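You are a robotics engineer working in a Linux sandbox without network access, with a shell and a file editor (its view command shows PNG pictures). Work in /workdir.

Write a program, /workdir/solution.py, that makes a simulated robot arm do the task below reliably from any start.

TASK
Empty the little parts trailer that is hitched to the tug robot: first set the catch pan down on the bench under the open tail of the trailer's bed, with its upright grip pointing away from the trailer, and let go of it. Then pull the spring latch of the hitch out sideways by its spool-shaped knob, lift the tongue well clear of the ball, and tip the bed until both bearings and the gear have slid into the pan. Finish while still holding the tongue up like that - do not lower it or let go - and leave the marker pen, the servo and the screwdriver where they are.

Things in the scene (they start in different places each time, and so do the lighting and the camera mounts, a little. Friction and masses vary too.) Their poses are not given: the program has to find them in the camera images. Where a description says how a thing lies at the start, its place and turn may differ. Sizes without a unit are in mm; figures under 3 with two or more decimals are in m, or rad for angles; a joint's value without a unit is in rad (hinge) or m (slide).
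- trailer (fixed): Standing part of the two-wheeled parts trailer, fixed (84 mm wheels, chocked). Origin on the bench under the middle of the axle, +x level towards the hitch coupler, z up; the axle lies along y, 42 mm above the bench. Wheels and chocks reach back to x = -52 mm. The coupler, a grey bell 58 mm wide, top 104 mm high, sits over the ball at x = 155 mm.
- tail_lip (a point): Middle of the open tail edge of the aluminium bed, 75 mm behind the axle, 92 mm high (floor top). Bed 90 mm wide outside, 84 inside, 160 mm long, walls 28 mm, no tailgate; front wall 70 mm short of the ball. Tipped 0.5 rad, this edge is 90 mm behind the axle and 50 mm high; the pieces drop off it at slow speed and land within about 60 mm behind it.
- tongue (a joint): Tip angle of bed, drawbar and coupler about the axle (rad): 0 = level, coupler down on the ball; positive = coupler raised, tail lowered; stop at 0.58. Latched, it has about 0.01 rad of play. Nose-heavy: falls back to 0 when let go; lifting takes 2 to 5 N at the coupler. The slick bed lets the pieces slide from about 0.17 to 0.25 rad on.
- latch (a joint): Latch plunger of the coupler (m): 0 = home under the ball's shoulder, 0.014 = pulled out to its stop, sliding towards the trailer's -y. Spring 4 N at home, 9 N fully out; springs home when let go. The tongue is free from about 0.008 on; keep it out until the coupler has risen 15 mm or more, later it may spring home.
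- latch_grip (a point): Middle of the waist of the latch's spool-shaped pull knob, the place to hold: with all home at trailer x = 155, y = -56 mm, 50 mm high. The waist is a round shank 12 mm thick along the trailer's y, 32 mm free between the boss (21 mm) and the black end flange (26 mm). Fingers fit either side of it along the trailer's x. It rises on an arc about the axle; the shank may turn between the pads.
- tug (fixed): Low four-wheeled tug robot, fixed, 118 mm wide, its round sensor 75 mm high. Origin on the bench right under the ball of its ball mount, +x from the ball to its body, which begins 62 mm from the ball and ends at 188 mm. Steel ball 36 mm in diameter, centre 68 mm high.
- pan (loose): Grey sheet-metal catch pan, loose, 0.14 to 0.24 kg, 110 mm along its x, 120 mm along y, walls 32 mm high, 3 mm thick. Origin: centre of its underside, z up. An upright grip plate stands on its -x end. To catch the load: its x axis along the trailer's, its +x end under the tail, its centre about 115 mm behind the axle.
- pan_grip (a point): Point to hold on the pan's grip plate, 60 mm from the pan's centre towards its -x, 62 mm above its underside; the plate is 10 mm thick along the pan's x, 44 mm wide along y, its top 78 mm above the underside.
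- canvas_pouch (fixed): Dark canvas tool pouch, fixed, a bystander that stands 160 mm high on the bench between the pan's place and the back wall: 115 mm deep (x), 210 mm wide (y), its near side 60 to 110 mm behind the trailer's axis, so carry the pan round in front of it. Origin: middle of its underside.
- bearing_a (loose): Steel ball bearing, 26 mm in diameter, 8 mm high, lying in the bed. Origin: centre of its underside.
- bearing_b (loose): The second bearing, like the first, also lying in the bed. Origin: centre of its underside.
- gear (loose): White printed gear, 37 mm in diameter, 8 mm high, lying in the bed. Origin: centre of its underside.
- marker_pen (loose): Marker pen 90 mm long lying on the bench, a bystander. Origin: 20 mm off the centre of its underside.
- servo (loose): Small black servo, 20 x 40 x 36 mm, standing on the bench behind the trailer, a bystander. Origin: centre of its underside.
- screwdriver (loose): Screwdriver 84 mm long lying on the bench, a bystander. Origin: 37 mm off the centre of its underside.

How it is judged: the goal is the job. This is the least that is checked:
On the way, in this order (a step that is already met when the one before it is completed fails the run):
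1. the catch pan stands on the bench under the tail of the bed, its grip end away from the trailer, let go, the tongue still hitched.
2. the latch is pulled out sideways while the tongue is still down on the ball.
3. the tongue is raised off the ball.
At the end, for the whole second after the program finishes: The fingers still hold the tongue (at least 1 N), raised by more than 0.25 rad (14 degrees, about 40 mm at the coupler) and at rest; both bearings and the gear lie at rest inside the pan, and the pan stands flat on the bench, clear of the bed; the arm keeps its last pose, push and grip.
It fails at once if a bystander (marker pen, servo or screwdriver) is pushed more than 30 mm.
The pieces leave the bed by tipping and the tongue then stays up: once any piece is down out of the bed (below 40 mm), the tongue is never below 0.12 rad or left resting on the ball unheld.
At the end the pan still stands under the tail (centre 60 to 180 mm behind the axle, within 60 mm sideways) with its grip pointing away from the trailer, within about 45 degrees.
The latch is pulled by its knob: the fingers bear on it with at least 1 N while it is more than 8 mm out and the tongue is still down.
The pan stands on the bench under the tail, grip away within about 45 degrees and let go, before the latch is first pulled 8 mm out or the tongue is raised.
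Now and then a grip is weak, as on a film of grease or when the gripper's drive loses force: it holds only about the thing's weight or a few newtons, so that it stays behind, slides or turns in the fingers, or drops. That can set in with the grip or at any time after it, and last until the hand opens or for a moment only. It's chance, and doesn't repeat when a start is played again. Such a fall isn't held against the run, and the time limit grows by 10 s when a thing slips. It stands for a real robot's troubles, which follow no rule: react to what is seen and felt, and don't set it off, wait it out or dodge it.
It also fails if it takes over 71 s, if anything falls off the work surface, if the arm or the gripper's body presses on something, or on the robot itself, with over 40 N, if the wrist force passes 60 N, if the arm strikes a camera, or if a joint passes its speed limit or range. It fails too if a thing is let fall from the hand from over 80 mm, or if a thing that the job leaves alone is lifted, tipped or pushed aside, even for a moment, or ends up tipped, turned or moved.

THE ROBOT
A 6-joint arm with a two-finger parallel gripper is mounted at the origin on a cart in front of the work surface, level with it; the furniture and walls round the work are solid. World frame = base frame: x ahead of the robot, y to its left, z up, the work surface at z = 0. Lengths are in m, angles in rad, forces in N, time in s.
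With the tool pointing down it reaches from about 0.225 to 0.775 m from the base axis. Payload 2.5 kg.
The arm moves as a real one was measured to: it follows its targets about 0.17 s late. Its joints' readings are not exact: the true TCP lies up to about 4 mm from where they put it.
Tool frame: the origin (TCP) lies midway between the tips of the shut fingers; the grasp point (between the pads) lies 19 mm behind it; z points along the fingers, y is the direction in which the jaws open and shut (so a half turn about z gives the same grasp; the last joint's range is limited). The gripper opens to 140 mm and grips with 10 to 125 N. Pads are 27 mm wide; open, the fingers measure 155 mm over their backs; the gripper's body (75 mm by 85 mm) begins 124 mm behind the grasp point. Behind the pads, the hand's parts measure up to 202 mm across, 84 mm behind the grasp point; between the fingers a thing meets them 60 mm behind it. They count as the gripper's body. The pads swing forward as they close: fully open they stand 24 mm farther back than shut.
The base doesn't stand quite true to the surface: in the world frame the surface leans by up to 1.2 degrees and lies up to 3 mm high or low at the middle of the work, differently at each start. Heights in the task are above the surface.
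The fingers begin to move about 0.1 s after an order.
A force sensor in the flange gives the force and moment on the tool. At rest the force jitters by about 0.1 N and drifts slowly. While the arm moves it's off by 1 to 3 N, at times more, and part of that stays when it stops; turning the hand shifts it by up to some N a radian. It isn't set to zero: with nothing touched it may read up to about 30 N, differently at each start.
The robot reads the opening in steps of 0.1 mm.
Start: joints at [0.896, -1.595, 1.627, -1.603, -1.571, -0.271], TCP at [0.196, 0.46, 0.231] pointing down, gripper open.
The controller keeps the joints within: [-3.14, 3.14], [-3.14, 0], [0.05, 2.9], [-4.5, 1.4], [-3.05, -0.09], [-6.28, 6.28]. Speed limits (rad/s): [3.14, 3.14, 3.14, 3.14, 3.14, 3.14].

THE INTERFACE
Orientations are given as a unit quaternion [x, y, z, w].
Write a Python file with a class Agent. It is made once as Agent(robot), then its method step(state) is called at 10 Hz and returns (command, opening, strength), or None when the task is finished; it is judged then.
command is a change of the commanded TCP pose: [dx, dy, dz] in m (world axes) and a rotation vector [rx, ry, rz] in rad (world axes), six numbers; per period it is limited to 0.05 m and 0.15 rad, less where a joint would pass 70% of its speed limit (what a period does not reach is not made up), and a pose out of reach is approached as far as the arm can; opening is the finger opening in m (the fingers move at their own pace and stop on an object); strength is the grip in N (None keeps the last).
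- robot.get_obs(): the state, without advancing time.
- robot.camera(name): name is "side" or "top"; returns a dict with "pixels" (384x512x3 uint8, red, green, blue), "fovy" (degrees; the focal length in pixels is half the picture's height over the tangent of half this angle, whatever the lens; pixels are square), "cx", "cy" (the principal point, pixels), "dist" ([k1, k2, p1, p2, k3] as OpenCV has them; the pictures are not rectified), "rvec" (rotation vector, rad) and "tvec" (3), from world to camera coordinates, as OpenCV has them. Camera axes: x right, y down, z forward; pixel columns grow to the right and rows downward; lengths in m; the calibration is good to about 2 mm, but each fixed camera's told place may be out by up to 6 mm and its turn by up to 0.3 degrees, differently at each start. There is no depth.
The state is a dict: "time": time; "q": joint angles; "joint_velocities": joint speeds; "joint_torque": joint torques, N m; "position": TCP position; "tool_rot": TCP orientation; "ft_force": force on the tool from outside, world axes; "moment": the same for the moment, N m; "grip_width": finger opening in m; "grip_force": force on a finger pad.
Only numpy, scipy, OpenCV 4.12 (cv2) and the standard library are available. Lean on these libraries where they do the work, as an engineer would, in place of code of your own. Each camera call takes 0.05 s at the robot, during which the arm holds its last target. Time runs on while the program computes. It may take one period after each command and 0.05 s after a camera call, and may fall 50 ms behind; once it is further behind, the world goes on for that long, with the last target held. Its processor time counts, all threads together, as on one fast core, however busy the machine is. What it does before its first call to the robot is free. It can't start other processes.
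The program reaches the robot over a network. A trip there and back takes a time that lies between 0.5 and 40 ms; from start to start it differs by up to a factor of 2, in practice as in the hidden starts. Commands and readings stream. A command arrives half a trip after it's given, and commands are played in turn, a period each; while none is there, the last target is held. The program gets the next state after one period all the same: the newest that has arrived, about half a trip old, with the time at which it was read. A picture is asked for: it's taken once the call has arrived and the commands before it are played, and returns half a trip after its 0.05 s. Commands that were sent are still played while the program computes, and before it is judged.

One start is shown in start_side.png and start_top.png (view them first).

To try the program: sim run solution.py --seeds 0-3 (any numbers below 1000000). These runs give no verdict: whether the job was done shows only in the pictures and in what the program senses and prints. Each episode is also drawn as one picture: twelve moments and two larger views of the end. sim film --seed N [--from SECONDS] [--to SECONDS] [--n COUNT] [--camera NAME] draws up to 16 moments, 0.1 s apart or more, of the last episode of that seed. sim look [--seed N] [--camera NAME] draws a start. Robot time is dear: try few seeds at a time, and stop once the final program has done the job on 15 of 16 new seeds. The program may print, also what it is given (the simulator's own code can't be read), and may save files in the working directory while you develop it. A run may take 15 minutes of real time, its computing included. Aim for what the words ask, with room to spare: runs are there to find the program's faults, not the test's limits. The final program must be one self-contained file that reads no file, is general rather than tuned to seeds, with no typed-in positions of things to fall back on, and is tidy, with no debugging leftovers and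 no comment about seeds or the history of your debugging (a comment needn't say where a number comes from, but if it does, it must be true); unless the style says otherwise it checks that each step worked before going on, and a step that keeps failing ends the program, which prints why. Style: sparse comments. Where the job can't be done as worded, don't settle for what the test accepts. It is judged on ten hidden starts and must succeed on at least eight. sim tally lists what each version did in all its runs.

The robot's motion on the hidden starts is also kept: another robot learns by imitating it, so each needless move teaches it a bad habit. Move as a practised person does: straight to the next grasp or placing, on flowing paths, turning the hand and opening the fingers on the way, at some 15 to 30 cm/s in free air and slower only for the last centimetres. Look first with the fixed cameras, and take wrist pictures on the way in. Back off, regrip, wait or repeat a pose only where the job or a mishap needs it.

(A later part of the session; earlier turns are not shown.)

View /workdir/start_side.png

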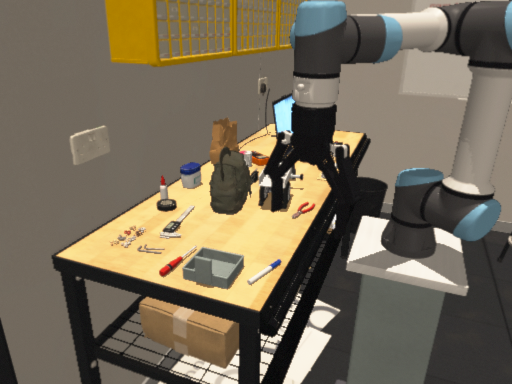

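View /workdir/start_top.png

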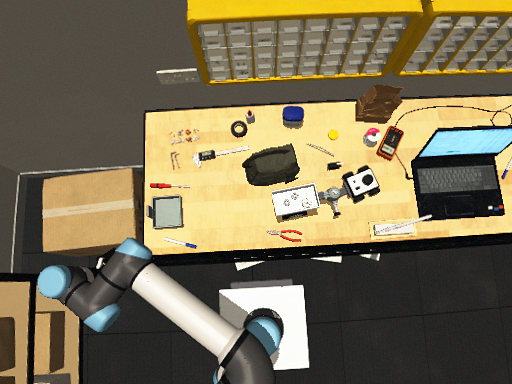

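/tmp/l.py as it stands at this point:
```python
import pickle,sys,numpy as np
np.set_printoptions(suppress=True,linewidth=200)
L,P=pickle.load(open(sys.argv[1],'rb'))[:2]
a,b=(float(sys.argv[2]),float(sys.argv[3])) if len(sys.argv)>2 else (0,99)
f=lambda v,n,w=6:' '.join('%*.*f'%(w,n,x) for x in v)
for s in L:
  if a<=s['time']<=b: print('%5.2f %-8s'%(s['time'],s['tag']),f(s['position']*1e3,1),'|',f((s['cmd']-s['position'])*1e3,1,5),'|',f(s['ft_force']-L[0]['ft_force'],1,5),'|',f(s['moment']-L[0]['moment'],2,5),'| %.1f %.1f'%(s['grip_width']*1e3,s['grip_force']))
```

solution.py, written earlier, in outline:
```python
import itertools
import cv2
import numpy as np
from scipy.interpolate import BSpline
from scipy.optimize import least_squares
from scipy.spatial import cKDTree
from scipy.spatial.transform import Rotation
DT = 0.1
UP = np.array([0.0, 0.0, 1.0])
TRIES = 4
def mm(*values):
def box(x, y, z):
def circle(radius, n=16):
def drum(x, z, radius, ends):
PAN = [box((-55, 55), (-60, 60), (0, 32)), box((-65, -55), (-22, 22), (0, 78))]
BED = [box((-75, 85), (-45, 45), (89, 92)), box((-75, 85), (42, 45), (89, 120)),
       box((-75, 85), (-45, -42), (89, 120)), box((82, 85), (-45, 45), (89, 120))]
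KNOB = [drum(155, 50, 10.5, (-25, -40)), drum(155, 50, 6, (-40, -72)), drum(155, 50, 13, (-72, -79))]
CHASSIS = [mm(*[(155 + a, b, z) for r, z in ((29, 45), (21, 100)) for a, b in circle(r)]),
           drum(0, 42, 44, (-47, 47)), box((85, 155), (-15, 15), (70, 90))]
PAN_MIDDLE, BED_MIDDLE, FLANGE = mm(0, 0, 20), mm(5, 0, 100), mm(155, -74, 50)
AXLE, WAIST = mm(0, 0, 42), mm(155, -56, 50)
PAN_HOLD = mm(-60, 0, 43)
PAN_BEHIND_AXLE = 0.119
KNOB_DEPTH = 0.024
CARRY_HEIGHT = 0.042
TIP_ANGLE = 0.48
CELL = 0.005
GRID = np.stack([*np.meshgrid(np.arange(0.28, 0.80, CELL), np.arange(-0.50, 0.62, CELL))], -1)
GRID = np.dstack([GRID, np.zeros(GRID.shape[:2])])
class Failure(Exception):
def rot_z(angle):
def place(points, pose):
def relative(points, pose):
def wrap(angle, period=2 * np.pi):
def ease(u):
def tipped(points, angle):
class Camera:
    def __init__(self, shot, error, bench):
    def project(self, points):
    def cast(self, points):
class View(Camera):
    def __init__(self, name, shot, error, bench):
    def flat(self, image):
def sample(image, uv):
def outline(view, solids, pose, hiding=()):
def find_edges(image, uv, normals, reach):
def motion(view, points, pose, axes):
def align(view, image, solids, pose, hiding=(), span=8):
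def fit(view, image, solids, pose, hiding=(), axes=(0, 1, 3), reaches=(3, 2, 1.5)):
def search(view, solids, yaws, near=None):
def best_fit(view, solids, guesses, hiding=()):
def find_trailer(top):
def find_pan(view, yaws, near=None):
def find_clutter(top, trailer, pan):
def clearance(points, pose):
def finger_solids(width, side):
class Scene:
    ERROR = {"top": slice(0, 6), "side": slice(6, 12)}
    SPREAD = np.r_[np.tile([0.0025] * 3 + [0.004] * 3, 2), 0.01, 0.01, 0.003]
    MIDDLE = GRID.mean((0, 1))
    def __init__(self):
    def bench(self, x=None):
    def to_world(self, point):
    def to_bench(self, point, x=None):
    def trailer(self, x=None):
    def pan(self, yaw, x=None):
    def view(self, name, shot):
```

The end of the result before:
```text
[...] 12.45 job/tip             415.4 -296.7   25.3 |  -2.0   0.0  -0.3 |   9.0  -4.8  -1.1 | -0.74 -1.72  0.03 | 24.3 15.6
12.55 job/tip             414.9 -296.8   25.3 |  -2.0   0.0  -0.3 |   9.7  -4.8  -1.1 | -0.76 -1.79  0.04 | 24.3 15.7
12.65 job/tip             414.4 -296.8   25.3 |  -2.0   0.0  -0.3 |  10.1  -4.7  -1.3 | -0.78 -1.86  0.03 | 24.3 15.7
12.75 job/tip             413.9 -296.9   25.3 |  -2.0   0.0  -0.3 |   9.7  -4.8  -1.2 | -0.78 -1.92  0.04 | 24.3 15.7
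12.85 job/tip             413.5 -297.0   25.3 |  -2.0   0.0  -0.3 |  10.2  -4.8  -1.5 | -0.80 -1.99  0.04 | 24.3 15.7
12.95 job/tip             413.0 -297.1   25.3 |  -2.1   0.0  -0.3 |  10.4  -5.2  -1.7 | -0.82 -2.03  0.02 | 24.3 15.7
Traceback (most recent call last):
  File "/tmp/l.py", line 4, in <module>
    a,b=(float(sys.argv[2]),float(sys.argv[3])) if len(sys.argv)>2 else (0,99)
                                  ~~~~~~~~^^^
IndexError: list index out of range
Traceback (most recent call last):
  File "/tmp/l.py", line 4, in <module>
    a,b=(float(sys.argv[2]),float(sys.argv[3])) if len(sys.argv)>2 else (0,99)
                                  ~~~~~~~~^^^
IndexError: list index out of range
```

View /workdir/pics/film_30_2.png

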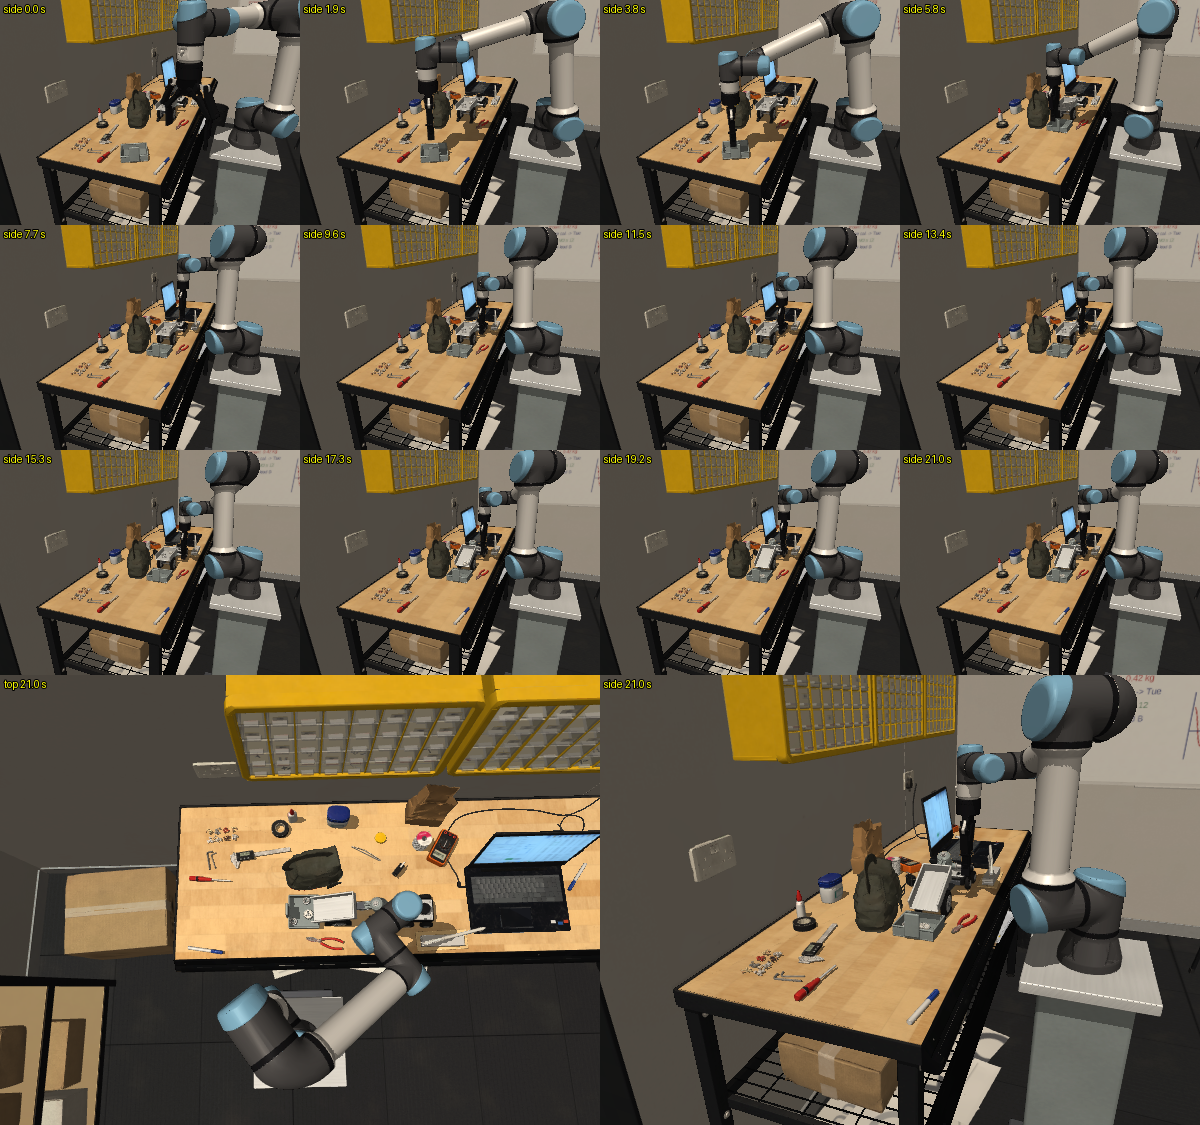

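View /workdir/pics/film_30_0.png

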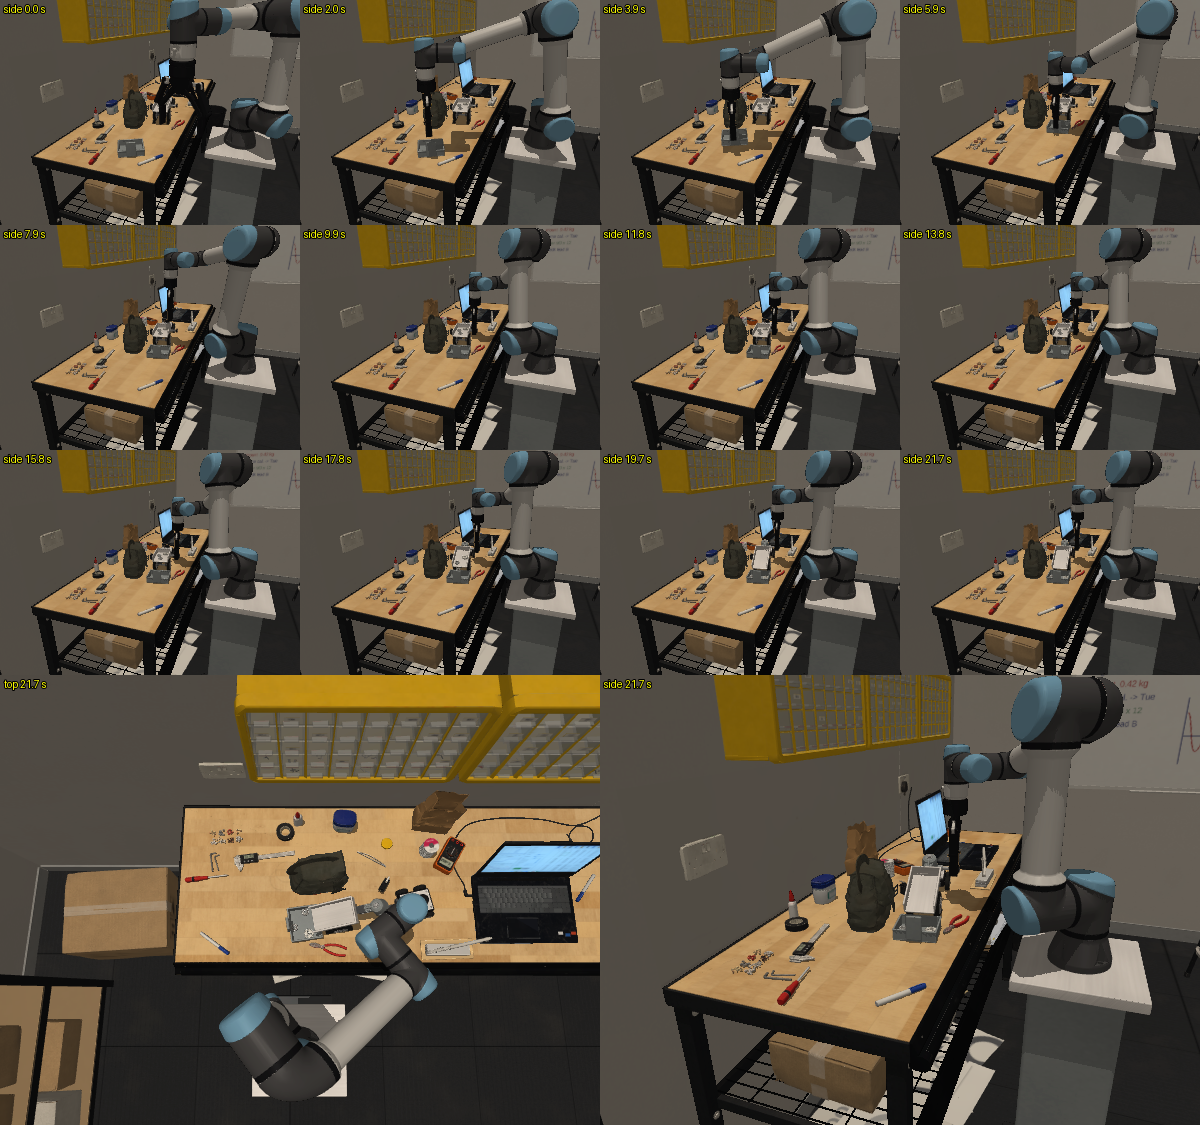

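```bash
cd /workdir; python3 /tmp/l.py log/r_49340.pkl 2 9; echo; python3 /tmp/l.py log/r_49852.pkl 2.3 7;  python3 /tmp/l.py log/r_49852.pkl 12.5 19
cat > /tmp/o.py <<'E'
import sys,pickle;sys.path[:0]=['/workdir']
from solution import *
def draw(v,shot,items,c,size=(60,60),z=8):
    c=v.project(c).round().astype(int)-np.array(size)//2
    im=cv2.resize(shot['pixels'][c[1]:c[1]+size[1],c[0]:c[0]+size[0],::-1],None,fx=z,fy=z,interpolation=cv2.INTER_CUBIC)
    for solids,pose,hid in items:
        p,n=outline(v,solids,pose,hid);uv=v.project(place(p,pose))
        for q in (uv-c+.5)*z-.5: cv2.circle(im,tuple(int(round(a)) for a in q),2,(255,0,255),-1)
    return im
def hand(sc,st):
    j=Rotation.from_quat(st['tool_rot']).apply([0,1,0]);return np.r_[sc.to_bench(st['position']),np.arctan2(j[1],j[0])]
if __name__=='__main__':
  rows=[]
  for n in sys.argv[1:]:
    L,P,x,N=pickle.load(open(f'/workdir/log/r_{n}.pkl','rb'));sc=Scene();sc.x=x;ims=[];print(x.round(4))
    for i in (2,3,4):
        t,nm,shot,st,_=P[i];v=sc.view(nm,shot);h=hand(sc,st);pad,ab=finger_solids(st['grip_width'],np.sign(relative(v.centre,h)[0]))
        ims.append(draw(v,shot,[(pad,h,ab),(KNOB,sc.trailer(),BED)],h[:3]+.02*UP,(40,40),12))
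        if i==3: ims.append(draw(v,shot,[(KNOB,sc.trailer(),BED)],place(FLANGE,sc.trailer()),(40,40),12))
    rows.append(np.hstack(ims))
  cv2.imwrite('/tmp/a.png',np.vstack(rows))
E
python3 /tmp/o.py 51448 48282 49852
```

View /tmp/a.png

```text
 2.05 grasp_pan/move      421.1  214.5  159.3 |  23.6 -26.7 -21.9 |  -0.7  -1.5  -0.6 | -0.07 -0.05  0.00 | 46.0 0.0
 2.15 grasp_pan/move      432.0  202.3  151.6 |  13.6 -15.5 -26.5 |  -0.2  -1.6   0.4 | -0.08 -0.06  0.01 | 46.0 0.0
 2.25 grasp_pan/move      439.8  193.6  142.9 |   5.8  -6.8 -36.9 |   0.7  -1.6   0.1 | -0.12 -0.09  0.02 | 46.0 0.0
 2.35 grasp_pan/move      443.9  189.2  131.9 |   1.7  -2.4 -45.2 |   0.9  -1.1   0.4 | -0.05 -0.04 -0.00 | 46.0 0.0
 2.45 grasp_pan/move      445.4  187.6  116.6 |   0.2  -0.8 -45.6 |   0.1  -1.9  -0.1 | -0.03 -0.03  0.01 | 46.0 0.0
 2.55 grasp_pan/move      445.8  187.1   98.9 |  -0.3  -0.3 -40.1 |  -0.4  -1.8   0.2 | -0.02 -0.02 -0.00 | 46.0 0.0
 2.65 grasp_pan/move      445.8  186.9   82.0 |  -0.2  -0.1 -31.9 |   0.6  -1.2  -1.9 |  0.00 -0.00  0.00 | 46.0 0.0
 2.75 grasp_pan/move      445.7  186.9   67.9 |  -0.1  -0.0 -22.2 |   0.4  -1.4  -1.0 | -0.00 -0.01  0.01 | 46.0 0.0
 2.85 grasp_pan/move      445.6  186.8   57.1 |  -0.0   0.0 -14.0 |   1.1  -1.4  -0.4 | -0.03 -0.01 -0.01 | 46.0 0.0
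 2.95 grasp_pan/settle    445.5  186.8   49.9 |   0.1   0.0  -6.9 |  -0.1  -1.2  -1.4 | -0.01  0.01  0.00 | 46.0 0.0
 3.05 grasp_pan/close     445.6  186.8   45.8 |   0.0   0.0  -2.7 |   0.3  -1.4  -0.6 | -0.01 -0.02  0.00 | 46.0 0.0
 3.15 grasp_pan/close     445.5  186.8   43.9 |   0.1   0.0  -0.8 |   0.6  -1.7  -0.5 | -0.02 -0.02 -0.00 | 46.0 0.0
 3.25 grasp_pan/close     445.5  186.8   43.3 |   0.0   0.0  -0.2 |   0.3  -2.8   2.1 |  0.57  0.17 -0.05 | 25.7 2.2
 3.35 grasp_pan/close     445.7  186.9   43.2 |  -0.1  -0.0  -0.2 |  -0.1  -1.4   1.0 |  0.11  0.04  0.01 | 9.5 16.8
 3.45 deliver_p/move      445.7  186.9   43.2 |  -0.1  -0.1   3.3 |  -0.6  -2.0   2.3 |  0.03  0.23 -0.00 | 9.5 17.0
 3.62 deliver_p/move      445.5  186.9   43.3 |   0.0  -0.1  13.2 |   0.2  -1.4  -2.0 |  0.15 -0.03  0.00 | 9.8 6.3
 3.72 deliver_p/move      445.4  186.9   45.3 |   0.2  -0.1  22.2 |  -0.3  -1.4  -2.1 |  0.17  0.00  0.02 | 9.8 5.9
 3.82 deliver_p/move      445.4  186.8   51.6 |   0.1  -0.9  23.4 |   0.9  -0.9  -1.4 |  0.15  0.00  0.00 | 9.8 5.1
 3.92 deliver_p/move      445.6  186.7   60.7 |  -0.7  -9.4  18.4 |   0.7  -0.8  -1.1 | -0.05 -0.00  0.01 | 9.8 4.4
 4.02 deliver_p/move      445.6  185.9   69.2 |  -1.8 -24.6  12.6 |   1.2  -0.4  -1.3 |  0.24 -0.03  0.01 | 9.6 5.8
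 4.12 deliver_p/move      445.3  180.7   75.3 |  -3.0 -41.7   8.2 |   0.5  -0.1  -0.9 |  0.27 -0.01 -0.00 | 9.4 5.8
 4.22 job                 444.5  169.0   79.4 |  -2.2 -30.1   4.2 |   1.6  -0.1  -0.5 |  0.12 -0.02  0.02 | 0.0 0.0

 2.33 grasp_pan/move      455.1  346.0   66.5 |  -0.1  -0.1 -21.5 |  -0.5  -0.7   0.1 |  0.07 -0.08 -0.01 | 46.0 0.0
 2.43 grasp_pan/move      455.0  346.0   56.3 |  -0.0  -0.0 -13.6 |  -1.3  -1.0  -0.5 |  0.07 -0.08 -0.00 | 46.0 0.0
 2.53 grasp_pan/settle    454.9  345.9   49.3 |   0.1   0.0  -6.7 |  -0.7  -0.3  -0.6 |  0.07 -0.07  0.00 | 46.0 0.0
 2.63 grasp_pan/close     455.0  346.0   45.3 |   0.0   0.0  -2.6 |  -0.2  -1.6   0.1 |  0.07 -0.07  0.00 | 46.0 0.0
 2.73 grasp_pan/close     454.9  345.9   43.5 |   0.1   0.0  -0.8 |   0.1  -1.1   0.3 |  0.07 -0.07  0.02 | 46.0 0.0
 2.83 grasp_pan/close     455.0  346.0   42.9 |   0.0   0.0  -0.2 |  -0.4  -0.8   0.6 |  0.06 -0.09  0.01 | 27.8 0.0
 2.93 grasp_pan/close     455.0  346.0   42.8 |  -0.1  -0.0  -0.1 |  -0.2   0.7   1.0 |  0.61  0.15 -0.07 | 9.5 18.0
 3.03 deliver_p/move      455.0  346.0   42.8 |  -0.1  -0.1   3.4 |  -0.7  -1.4   1.8 |  0.00  0.04  0.01 | 9.5 18.4
 3.20 deliver_p/move      454.9  346.0   42.8 |  -0.0  -0.3  13.7 |  -0.2  -0.9  -1.3 |  0.17 -0.07 -0.01 | 9.5 18.2
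 3.30 deliver_p/move      454.8  345.9   44.6 |   0.1  -0.4  23.1 |  -0.0  -1.2  -1.8 |  0.21 -0.02  0.00 | 9.5 17.4
 3.40 deliver_p/move      454.7  345.8   50.7 |   0.2  -2.0  24.1 |  -0.3  -0.7  -2.1 |  0.24  0.02  0.02 | 9.5 14.7
 3.50 deliver_p/move      454.9  345.6   59.9 |   0.3 -11.9  18.1 |  -0.7  -1.1  -0.9 |  0.26  0.01 -0.01 | 9.4 13.5
 3.60 deliver_p/move      455.0  344.4   68.5 |   0.7 -28.2  11.7 |  -0.6   0.1  -0.1 |  0.38 -0.00  0.03 | 9.2 13.6
 3.70 deliver_p/move      455.1  338.7   74.3 |   1.2 -45.8   7.2 |  -0.9   0.5  -0.4 |  0.41 -0.03 -0.01 | 9.1 13.6
 3.80 deliver_p/move      455.5  326.3   77.8 |   1.6 -57.4   4.3 |  -0.5   1.3  -0.5 |  0.32 -0.06  0.00 | 9.0 13.9
 3.90 deliver_p/move      456.2  307.7   80.0 |   1.6 -62.7   2.3 |  -0.9   0.5  -1.2 |  0.23 -0.06  0.01 | 9.0 13.9
 4.00 deliver_p/move      457.0  285.6   81.3 |   1.5 -64.6   0.9 |   0.3   0.8  -2.0 |  0.20 -0.07  0.03 | 9.0 13.9
 4.10 deliver_p/move      457.7  262.2   81.9 |   1.4 -65.1  -0.0 |  -0.4  -1.2  -2.4 |  0.18 -0.07  0.00 | 9.0 13.9
 4.20 deliver_p/move      458.4  238.4   82.1 |   1.4 -65.3  -0.7 |  -1.7   0.3  -1.5 |  0.16 -0.10  0.01 | 9.0 13.9
 4.30 deliver_p/move      459.1  214.6   82.0 |   1.4 -65.3  -1.1 |   0.1  -0.6  -2.3 |  0.14 -0.12 -0.00 | 9.0 13.9
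 4.40 deliver_p/move      459.8  190.6   81.7 |   1.4 -65.4  -1.6 |  -1.3  -0.2  -2.4 |  0.12 -0.11  0.00 | 9.0 13.9
 4.50 deliver_p/move      460.5  166.7   81.2 |   1.4 -65.4  -2.2 |  -2.9   1.2  -0.6 |  0.12 -0.12 -0.00 | 9.0 13.9
 4.60 deliver_p/move      461.2  142.8   80.5 |   1.3 -63.6  -2.9 |  -0.6  -1.0  -1.9 |  0.14 -0.13  0.01 | 9.0 13.9
 4.70 deliver_p/move      461.9  119.0   79.6 |   1.2 -58.4  -3.6 |  -0.8  -1.6  -1.2 |  0.11 -0.13  0.01 | 9.0 13.9
 4.80 deliver_p/move      462.5   96.1   78.4 |   1.0 -50.6  -4.4 |  -0.7  -0.3  -2.3 |  0.04 -0.16  0.00 | 9.0 13.9
 4.90 deliver_p/move      463.0   75.5   77.0 |   0.8 -41.4  -5.3 |  -1.5  -1.4  -2.4 |  0.03 -0.15 -0.00 | 9.0 13.9
 5.00 deliver_p/move      463.4   58.0   75.3 |   0.7 -31.0  -7.3 |  -1.7  -0.8  -4.0 |  0.02 -0.16  0.01 | 9.0 13.9
 5.10 deliver_p/move      463.8   44.1   73.2 |   0.4 -17.7 -14.2 |  -0.6  -1.9  -2.8 |  0.00 -0.08  0.00 | 9.0 13.8
 5.20 job/deliver_p       464.1   34.1   70.0 |   0.0   0.0   0.0 |  -6.4   5.4  27.5 |  2.52  1.41 -0.02 | 9.0 16.8
 5.30 job/deliver_p       466.2   29.7   67.0 |  -2.2   4.4   3.0 |  -2.5   6.8  34.6 |  2.77  0.11 -0.08 | 9.0 18.2
 5.46 deliver_p/release   464.1   32.3   68.0 |  -0.1   1.8   2.1 |  -1.2  -0.6  -2.3 |  0.18 -0.16  0.01 | 9.0 14.9
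 5.56 tip/move            464.1   33.5   69.4 |  -0.1   0.5   4.6 |  -1.8  -0.7   0.4 |  0.06 -0.15  0.01 | 27.3 0.0
 5.66 tip/move            464.0   33.9   70.0 |  -0.4  -0.5  13.8 |  -1.3  -1.1  -0.4 |  0.05 -0.13 -0.00 | 39.9 0.0
 5.76 tip/move            463.9   33.9   72.2 |  -2.0  -2.7  28.6 |  -1.0  -1.3  -0.5 |  0.04 -0.14  0.00 | 40.0 0.0
 5.86 tip/move            463.6   33.6   78.5 |  -6.8  -7.7  42.2 |  -1.4  -1.9  -1.3 |  0.06 -0.15  0.00 | 40.0 0.0
 5.96 tip/move            462.6   32.2   90.6 | -13.6 -14.0  44.7 |  -1.6  -0.1  -1.5 |  0.10 -0.19  0.01 | 40.0 0.0
 6.06 tip/move            459.7   28.7  107.1 | -18.9 -21.0  36.9 |  -1.1  -1.0   0.6 |  0.09 -0.19  0.02 | 40.0 0.0
 6.16 tip/move            454.2   22.7  123.4 | -20.7 -34.2  26.4 |  -0.7   0.1   0.3 |  0.10 -0.17  0.01 | 40.0 0.0
 6.26 tip/move            447.0   13.8  135.8 | -20.1 -51.3  17.8 |  -0.6  -1.4   0.3 |  0.19 -0.13  0.01 | 40.0 0.0
 6.36 tip/move            439.6   -0.5  144.3 | -18.0 -64.2  11.4 |  -2.1   1.1  -0.5 |  0.21 -0.12  0.02 | 40.0 0.0
 6.46 tip/move            432.8  -21.2  149.9 | -15.8 -70.8   6.9 |  -1.8   0.4   0.3 |  0.13 -0.13  0.00 | 40.0 0.0
 6.56 tip/move            426.8  -46.0  153.5 | -13.9 -73.5   3.9 |  -0.2  -0.8  -0.7 |  0.08 -0.13  0.00 | 40.0 0.0
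 6.66 tip/move            421.6  -72.4  155.6 | -12.4 -74.5   1.8 |  -2.0  -1.9  -1.0 |  0.06 -0.12  0.02 | 40.0 0.0
 6.76 tip/move            417.1  -99.5  156.7 | -11.4 -75.0   0.4 |   0.3  -0.7  -0.4 |  0.05 -0.12  0.02 | 40.0 0.0
 6.86 tip/move            413.1 -126.8  157.2 | -10.8 -75.3  -1.2 |  -0.6  -0.1   0.7 |  0.04 -0.14 -0.01 | 40.0 0.0
 6.96 tip/move            409.4 -154.2  157.2 | -10.3 -75.0  -3.3 |  -0.9  -0.2   0.4 |  0.04 -0.14 -0.01 | 40.0 0.0
12.53 job/tip             395.9 -304.8   17.2 |  -1.4   0.0  -0.0 |  -0.3  -1.7   0.1 |  0.04 -0.13  0.02 | 15.9 0.0
12.62 job/tip             395.4 -304.8   17.2 |  -1.4   0.0   0.0 |  -0.8  -1.5   0.1 |  0.03 -0.15  0.01 | 15.9 0.0
12.72 job/tip             395.0 -304.8   17.2 |  -1.4   0.0  -0.0 |   1.2  -1.7  -0.1 |  0.02 -0.66  0.03 | 15.9 0.8
12.82 tip/wait            394.8 -304.8   17.3 |   1.7  -0.0  -0.1 |   3.1  -1.8  -1.1 | -0.09 -1.48  0.01 | 15.9 2.0
12.93 tip/wait            394.5 -304.8   17.3 |   2.0  -0.0  -0.1 |   2.9  -1.9  -1.5 | -0.11 -1.46 -0.01 | 15.9 2.1
13.03 tip/wait            395.3 -304.8   17.2 |   1.3  -0.0  -0.0 |  -1.1  -1.2   0.3 |  0.02 -0.13  0.02 | 15.9 0.0
13.12 tip/wait            396.1 -304.8   17.2 |   0.5  -0.0  -0.0 |  -1.0  -1.0   0.1 |  0.03 -0.15  0.01 | 15.9 0.0
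13.22 tip/close           396.4 -304.8   17.2 |   0.2  -0.0   0.0 |  -1.4  -1.3   0.0 |  0.03 -0.14 -0.00 | 15.9 0.0
13.32 tip/close           396.5 -304.8   17.2 |   0.0  -0.0   0.0 |  -1.4  -1.6   0.1 |  0.03 -0.14 -0.00 | 15.9 0.0
13.43 tip/close           396.5 -305.0   17.3 |   0.0   0.1  -0.1 |  -2.0  -2.4   1.0 | -0.18  0.01  0.04 | 10.8 27.9
13.53 job/tip             396.5 -305.0   17.3 |   0.0   0.1  -0.1 |  -1.9  -2.4   1.1 | -0.16  0.02  0.05 | 10.8 27.9
13.62 job/tip             396.5 -305.0   17.3 |  -2.5   0.2  -0.1 |  -2.1  -2.2   1.0 | -0.15  0.01  0.04 | 10.8 27.9
13.72 job/tip             396.4 -305.0   17.3 |  -4.9   0.2  -0.1 |  -0.7  -2.6   0.0 | -0.25 -0.46  0.02 | 10.8 27.9
13.82 job/tip             395.7 -305.0   17.3 |  -6.6   0.2  -0.1 |   3.4  -4.1  -2.3 | -0.56 -1.48 -0.01 | 10.8 27.6
13.93 job/tip             393.7 -305.0   17.3 |  -7.1   0.2  -0.1 |   4.8  -3.1  -2.8 | -0.65 -1.69 -0.02 | 10.8 27.6
14.03 job/tip             391.4 -305.0   17.3 |  -5.8   0.2  -0.1 |   4.5  -3.6  -3.8 | -0.75 -1.92 -0.03 | 10.8 27.5
14.12 job/tip             389.1 -305.0   17.4 |  -4.5   0.2  -0.2 |   5.9  -3.7  -4.2 | -0.83 -2.16 -0.02 | 10.8 27.5
14.22 job/tip             387.4 -305.0   17.4 |  -3.8   0.2  -0.2 |   6.6  -3.6  -3.7 | -0.85 -2.36 -0.02 | 10.8 27.5
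14.32 job/tip             386.2 -305.0   17.4 |  -3.6   0.2  -0.2 |   7.2  -2.9  -4.1 | -0.85 -2.48 -0.01 | 10.8 27.5
14.43 job/tip             385.1 -305.0   17.4 |  -3.6   0.2  -0.2 |   7.7  -3.6  -3.7 | -0.86 -2.58 -0.03 | 10.8 27.5
14.53 job/tip             384.2 -305.0   17.4 |  -3.6   0.2  -0.2 |   7.5  -3.3  -4.1 | -0.87 -2.70 -0.05 | 10.8 27.5
14.62 job/tip             383.2 -305.0   17.4 |  -3.6   0.3  -0.2 |   8.1  -3.3  -3.4 | -0.89 -2.82 -0.04 | 10.8 27.5
14.72 job/tip             382.2 -305.0   17.5 |  -3.7   0.3  -0.3 |   8.5  -4.0  -3.8 | -0.89 -3.01 -0.03 | 10.8 27.5
14.82 tip/wait            382.0 -305.0   17.7 |  -0.4   0.3  -0.5 |  16.6  -3.6  -4.1 | -0.80 -5.53 -0.10 | 10.8 27.5
14.93 tip/wait            381.9 -305.0   17.9 |  -0.3   0.3  -0.7 |  20.7  -3.2  -4.2 | -0.76 -6.84 -0.15 | 10.8 27.4
15.03 job/tip             382.2 -305.0   17.8 |  -0.6   0.2  -0.4 |  13.1  -3.2  -4.1 | -0.75 -4.54 -0.09 | 10.8 27.5
15.12 job/tip             382.3 -305.0   17.6 |  -0.8   0.2   0.6 |   8.7  -3.0  -3.7 | -0.79 -3.20 -0.05 | 10.8 27.5
15.22 job/tip             382.4 -305.0   17.6 |  -0.8   0.3   1.7 |   7.8  -3.3  -4.1 | -0.82 -2.88 -0.04 | 10.8 27.5
15.32 job/tip             382.4 -304.9   18.0 |  -0.9   0.4   2.8 |   7.7  -2.6  -3.7 | -0.79 -2.87 -0.05 | 10.8 27.4
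15.43 job/tip             382.4 -304.9   18.8 |  -0.9   0.5   3.9 |   8.2  -3.0  -4.0 | -0.87 -2.87 -0.05 | 10.8 27.4
15.53 job/tip             382.5 -304.8   20.1 |  -0.9   0.6   4.9 |   7.5  -3.4  -4.1 | -0.98 -2.88 -0.06 | 10.8 27.4
15.62 job/tip             382.4 -304.7   21.7 |  -0.9   0.8   5.8 |   7.5  -3.6  -4.6 | -1.12 -2.87 -0.05 | 10.8 27.4
15.72 job/tip             382.4 -304.6   23.6 |  -0.9   1.0   6.6 |   7.6  -4.5  -5.5 | -1.29 -2.88 -0.03 | 10.8 27.3
15.82 job/tip             382.4 -304.4   25.9 |  -0.9   1.3   7.3 |   7.6  -3.7  -5.9 | -1.38 -2.92 -0.06 | 10.8 27.2
15.93 job/tip             382.4 -304.1   28.5 |  -0.9   1.6   7.9 |   7.8  -4.1  -5.1 | -1.44 -2.93 -0.03 | 10.8 27.2
16.02 job/tip             382.4 -303.8   31.3 |  -0.9   1.8   8.4 |   7.4  -5.1  -4.9 | -1.55 -2.89 -0.04 | 10.8 27.1
16.12 job/tip             382.5 -303.4   34.4 |  -0.9   2.2   8.8 |   7.5  -5.0  -5.7 | -1.63 -2.90 -0.03 | 10.8 27.1
16.23 job/tip             382.5 -302.9   37.6 |  -0.9   2.5   9.1 |   7.8  -5.9  -4.9 | -1.63 -2.89 -0.01 | 10.8 27.0
16.32 job/tip             382.5 -302.3   41.0 |  -0.9   2.8   9.3 |   8.1  -5.5  -4.7 | -1.75 -2.91 -0.01 | 10.8 27.0
16.43 job/tip             382.5 -301.6   44.5 |  -0.9   3.1   9.4 |   8.2  -5.6  -4.6 | -1.84 -2.89 -0.01 | 10.8 27.0
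16.52 job/tip             382.5 -300.8   48.0 |  -0.9   3.5   9.4 |   8.0  -7.2  -4.9 | -2.01 -2.90 -0.02 | 10.8 26.8
16.62 job/tip             382.5 -299.9   51.6 |  -0.9   3.8   9.3 |   6.9  -6.2  -4.4 | -2.08 -2.89 -0.03 | 10.8 26.8
16.73 job/tip             382.5 -298.9   55.2 |  -0.9   4.0   9.1 |   7.1  -8.1  -4.6 | -2.25 -2.91 -0.01 | 10.8 26.7
16.82 job/tip             382.5 -297.9   58.8 |  -1.0   4.3   8.8 |   6.7  -8.0  -3.7 | -2.35 -2.93 -0.02 | 10.8 26.7
16.93 job/tip             382.6 -296.7   62.3 |  -1.0   4.4   8.4 |   6.8  -8.3  -2.3 | -2.43 -2.88 -0.03 | 10.8 26.7
17.02 job/tip             382.6 -295.6   65.7 |  -1.0   4.6   7.9 |   8.0  -8.6  -3.9 | -2.61 -2.88 -0.02 | 10.8 26.6
17.12 job/tip             382.6 -294.4   68.9 |  -1.0   4.6   7.4 |   7.2  -8.5  -3.1 | -2.68 -2.87 -0.02 | 10.8 26.6
17.23 job/tip             382.6 -293.1   72.0 |  -1.0   4.6   6.8 |   7.4  -8.2  -1.0 | -2.45 -2.92 -0.06 | 10.8 26.7
17.32 job/tip             382.7 -291.8   75.0 |  -1.1   4.5   6.1 |   7.3  -8.2  -0.3 | -2.42 -2.88 -0.07 | 10.8 26.7
17.43 job/tip             382.7 -290.6   77.7 |  -1.1   4.3   5.4 |   7.1  -8.9  -0.8 | -2.44 -2.85 -0.06 | 10.8 26.8
17.52 job/tip             382.7 -289.4   80.1 |  -1.1   4.0   4.6 |   7.3  -9.0  -0.6 | -2.54 -2.85 -0.06 | 10.8 26.8
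17.62 job/tip             382.7 -288.4   82.3 |  -1.1   3.7   3.8 |   7.7 -10.0  -0.3 | -2.75 -2.83 -0.06 | 10.8 26.7
17.73 job/tip             382.7 -287.4   84.2 |  -1.0   3.4   2.9 |   7.0 -10.1  -0.8 | -2.98 -2.83 -0.07 | 10.8 26.7
17.82 job/tip             382.7 -286.6   85.8 |  -1.0   2.9   1.9 |   7.3  -9.5  -0.7 | -3.06 -2.83 -0.06 | 10.8 26.7
17.93 job/tip             382.7 -285.9   87.0 |  -1.1   2.4   0.8 |   6.8 -10.3  -0.6 | -3.12 -2.83 -0.07 | 10.8 26.7
18.02 tip/wait            382.7 -285.5   87.9 |  -1.1   1.9  -0.1 |   7.4 -10.6  -0.2 | -3.16 -2.84 -0.05 | 10.8 26.6
18.12 tip/wait            382.7 -285.2   88.4 |  -1.1   1.6  -0.6 |   7.2 -10.1   0.2 | -3.14 -2.82 -0.05 | 10.8 26.7
18.23 tip/wait            382.7 -285.1   88.7 |  -1.1   1.5  -0.8 |   7.4 -10.6   0.4 | -3.25 -2.85 -0.05 | 10.8 26.7
18.32 tip/wait            382.7 -285.1   88.7 |  -1.1   1.5  -0.9 |   7.4 -10.3   0.6 | -3.26 -2.83 -0.04 | 10.8 26.7
18.55 tip/wait            382.7 -285.0   88.8 |  -1.1   1.5  -0.9 |   7.1 -10.0   0.3 | -3.24 -2.83 -0.06 | 10.8 26.7
18.65 tip/wait            382.7 -285.0   88.8 |  -1.1   1.5  -0.9 |   7.5 -10.1   0.5 | -3.23 -2.85 -0.03 | 10.8 26.7
18.75 tip/wait            382.7 -285.0   88.8 |  -1.1   1.5  -0.9 |   7.5 -10.7   0.3 | -3.23 -2.83 -0.06 | 10.8 26.7
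18.98 tip/wait            382.7 -285.0   88.8 |  -1.1   1.5  -0.9 |   7.4 -10.1   0.4 | -3.24 -2.85 -0.03 | 10.8 26.7
[ 2.100e-03  1.000e-03  2.200e-03  1.400e-03 -3.500e-03 -1.400e-03
 -2.000e-03 -3.000e-04 -0.000e+00 -8.000e-04  4.600e-03 -8.000e-04
  1.250e-02  6.000e-04  3.400e-03  4.498e-01 -1.331e-01 -1.420e+00
  4.793e-01  2.543e-01]
[-3.0000e-04 -9.0000e-04  2.0000e-04 -1.5000e-03  7.0000e-04 -1.0000e-04
  8.0000e-04  1.0000e-04 -3.0000e-04  1.0000e-03 -1.4000e-03  4.0000e-04
 -1.0000e-03  7.0000e-04  8.0000e-04  4.6240e-01 -8.7800e-02 -1.4101e+00
  4.9220e-01  1.6360e-01]
[ 2.3000e-03  7.0000e-04  2.6000e-03  6.0000e-04 -4.0000e-03 -3.5000e-03
 -2.5000e-03 -2.6000e-03  1.0000e-03 -5.6000e-03  2.2000e-03  1.7000e-03
  2.3900e-02 -1.2000e-03  1.0000e-04  4.5210e-01 -1.4930e-01 -1.5743e+00
  4.7120e-01  2.9130e-01]
```

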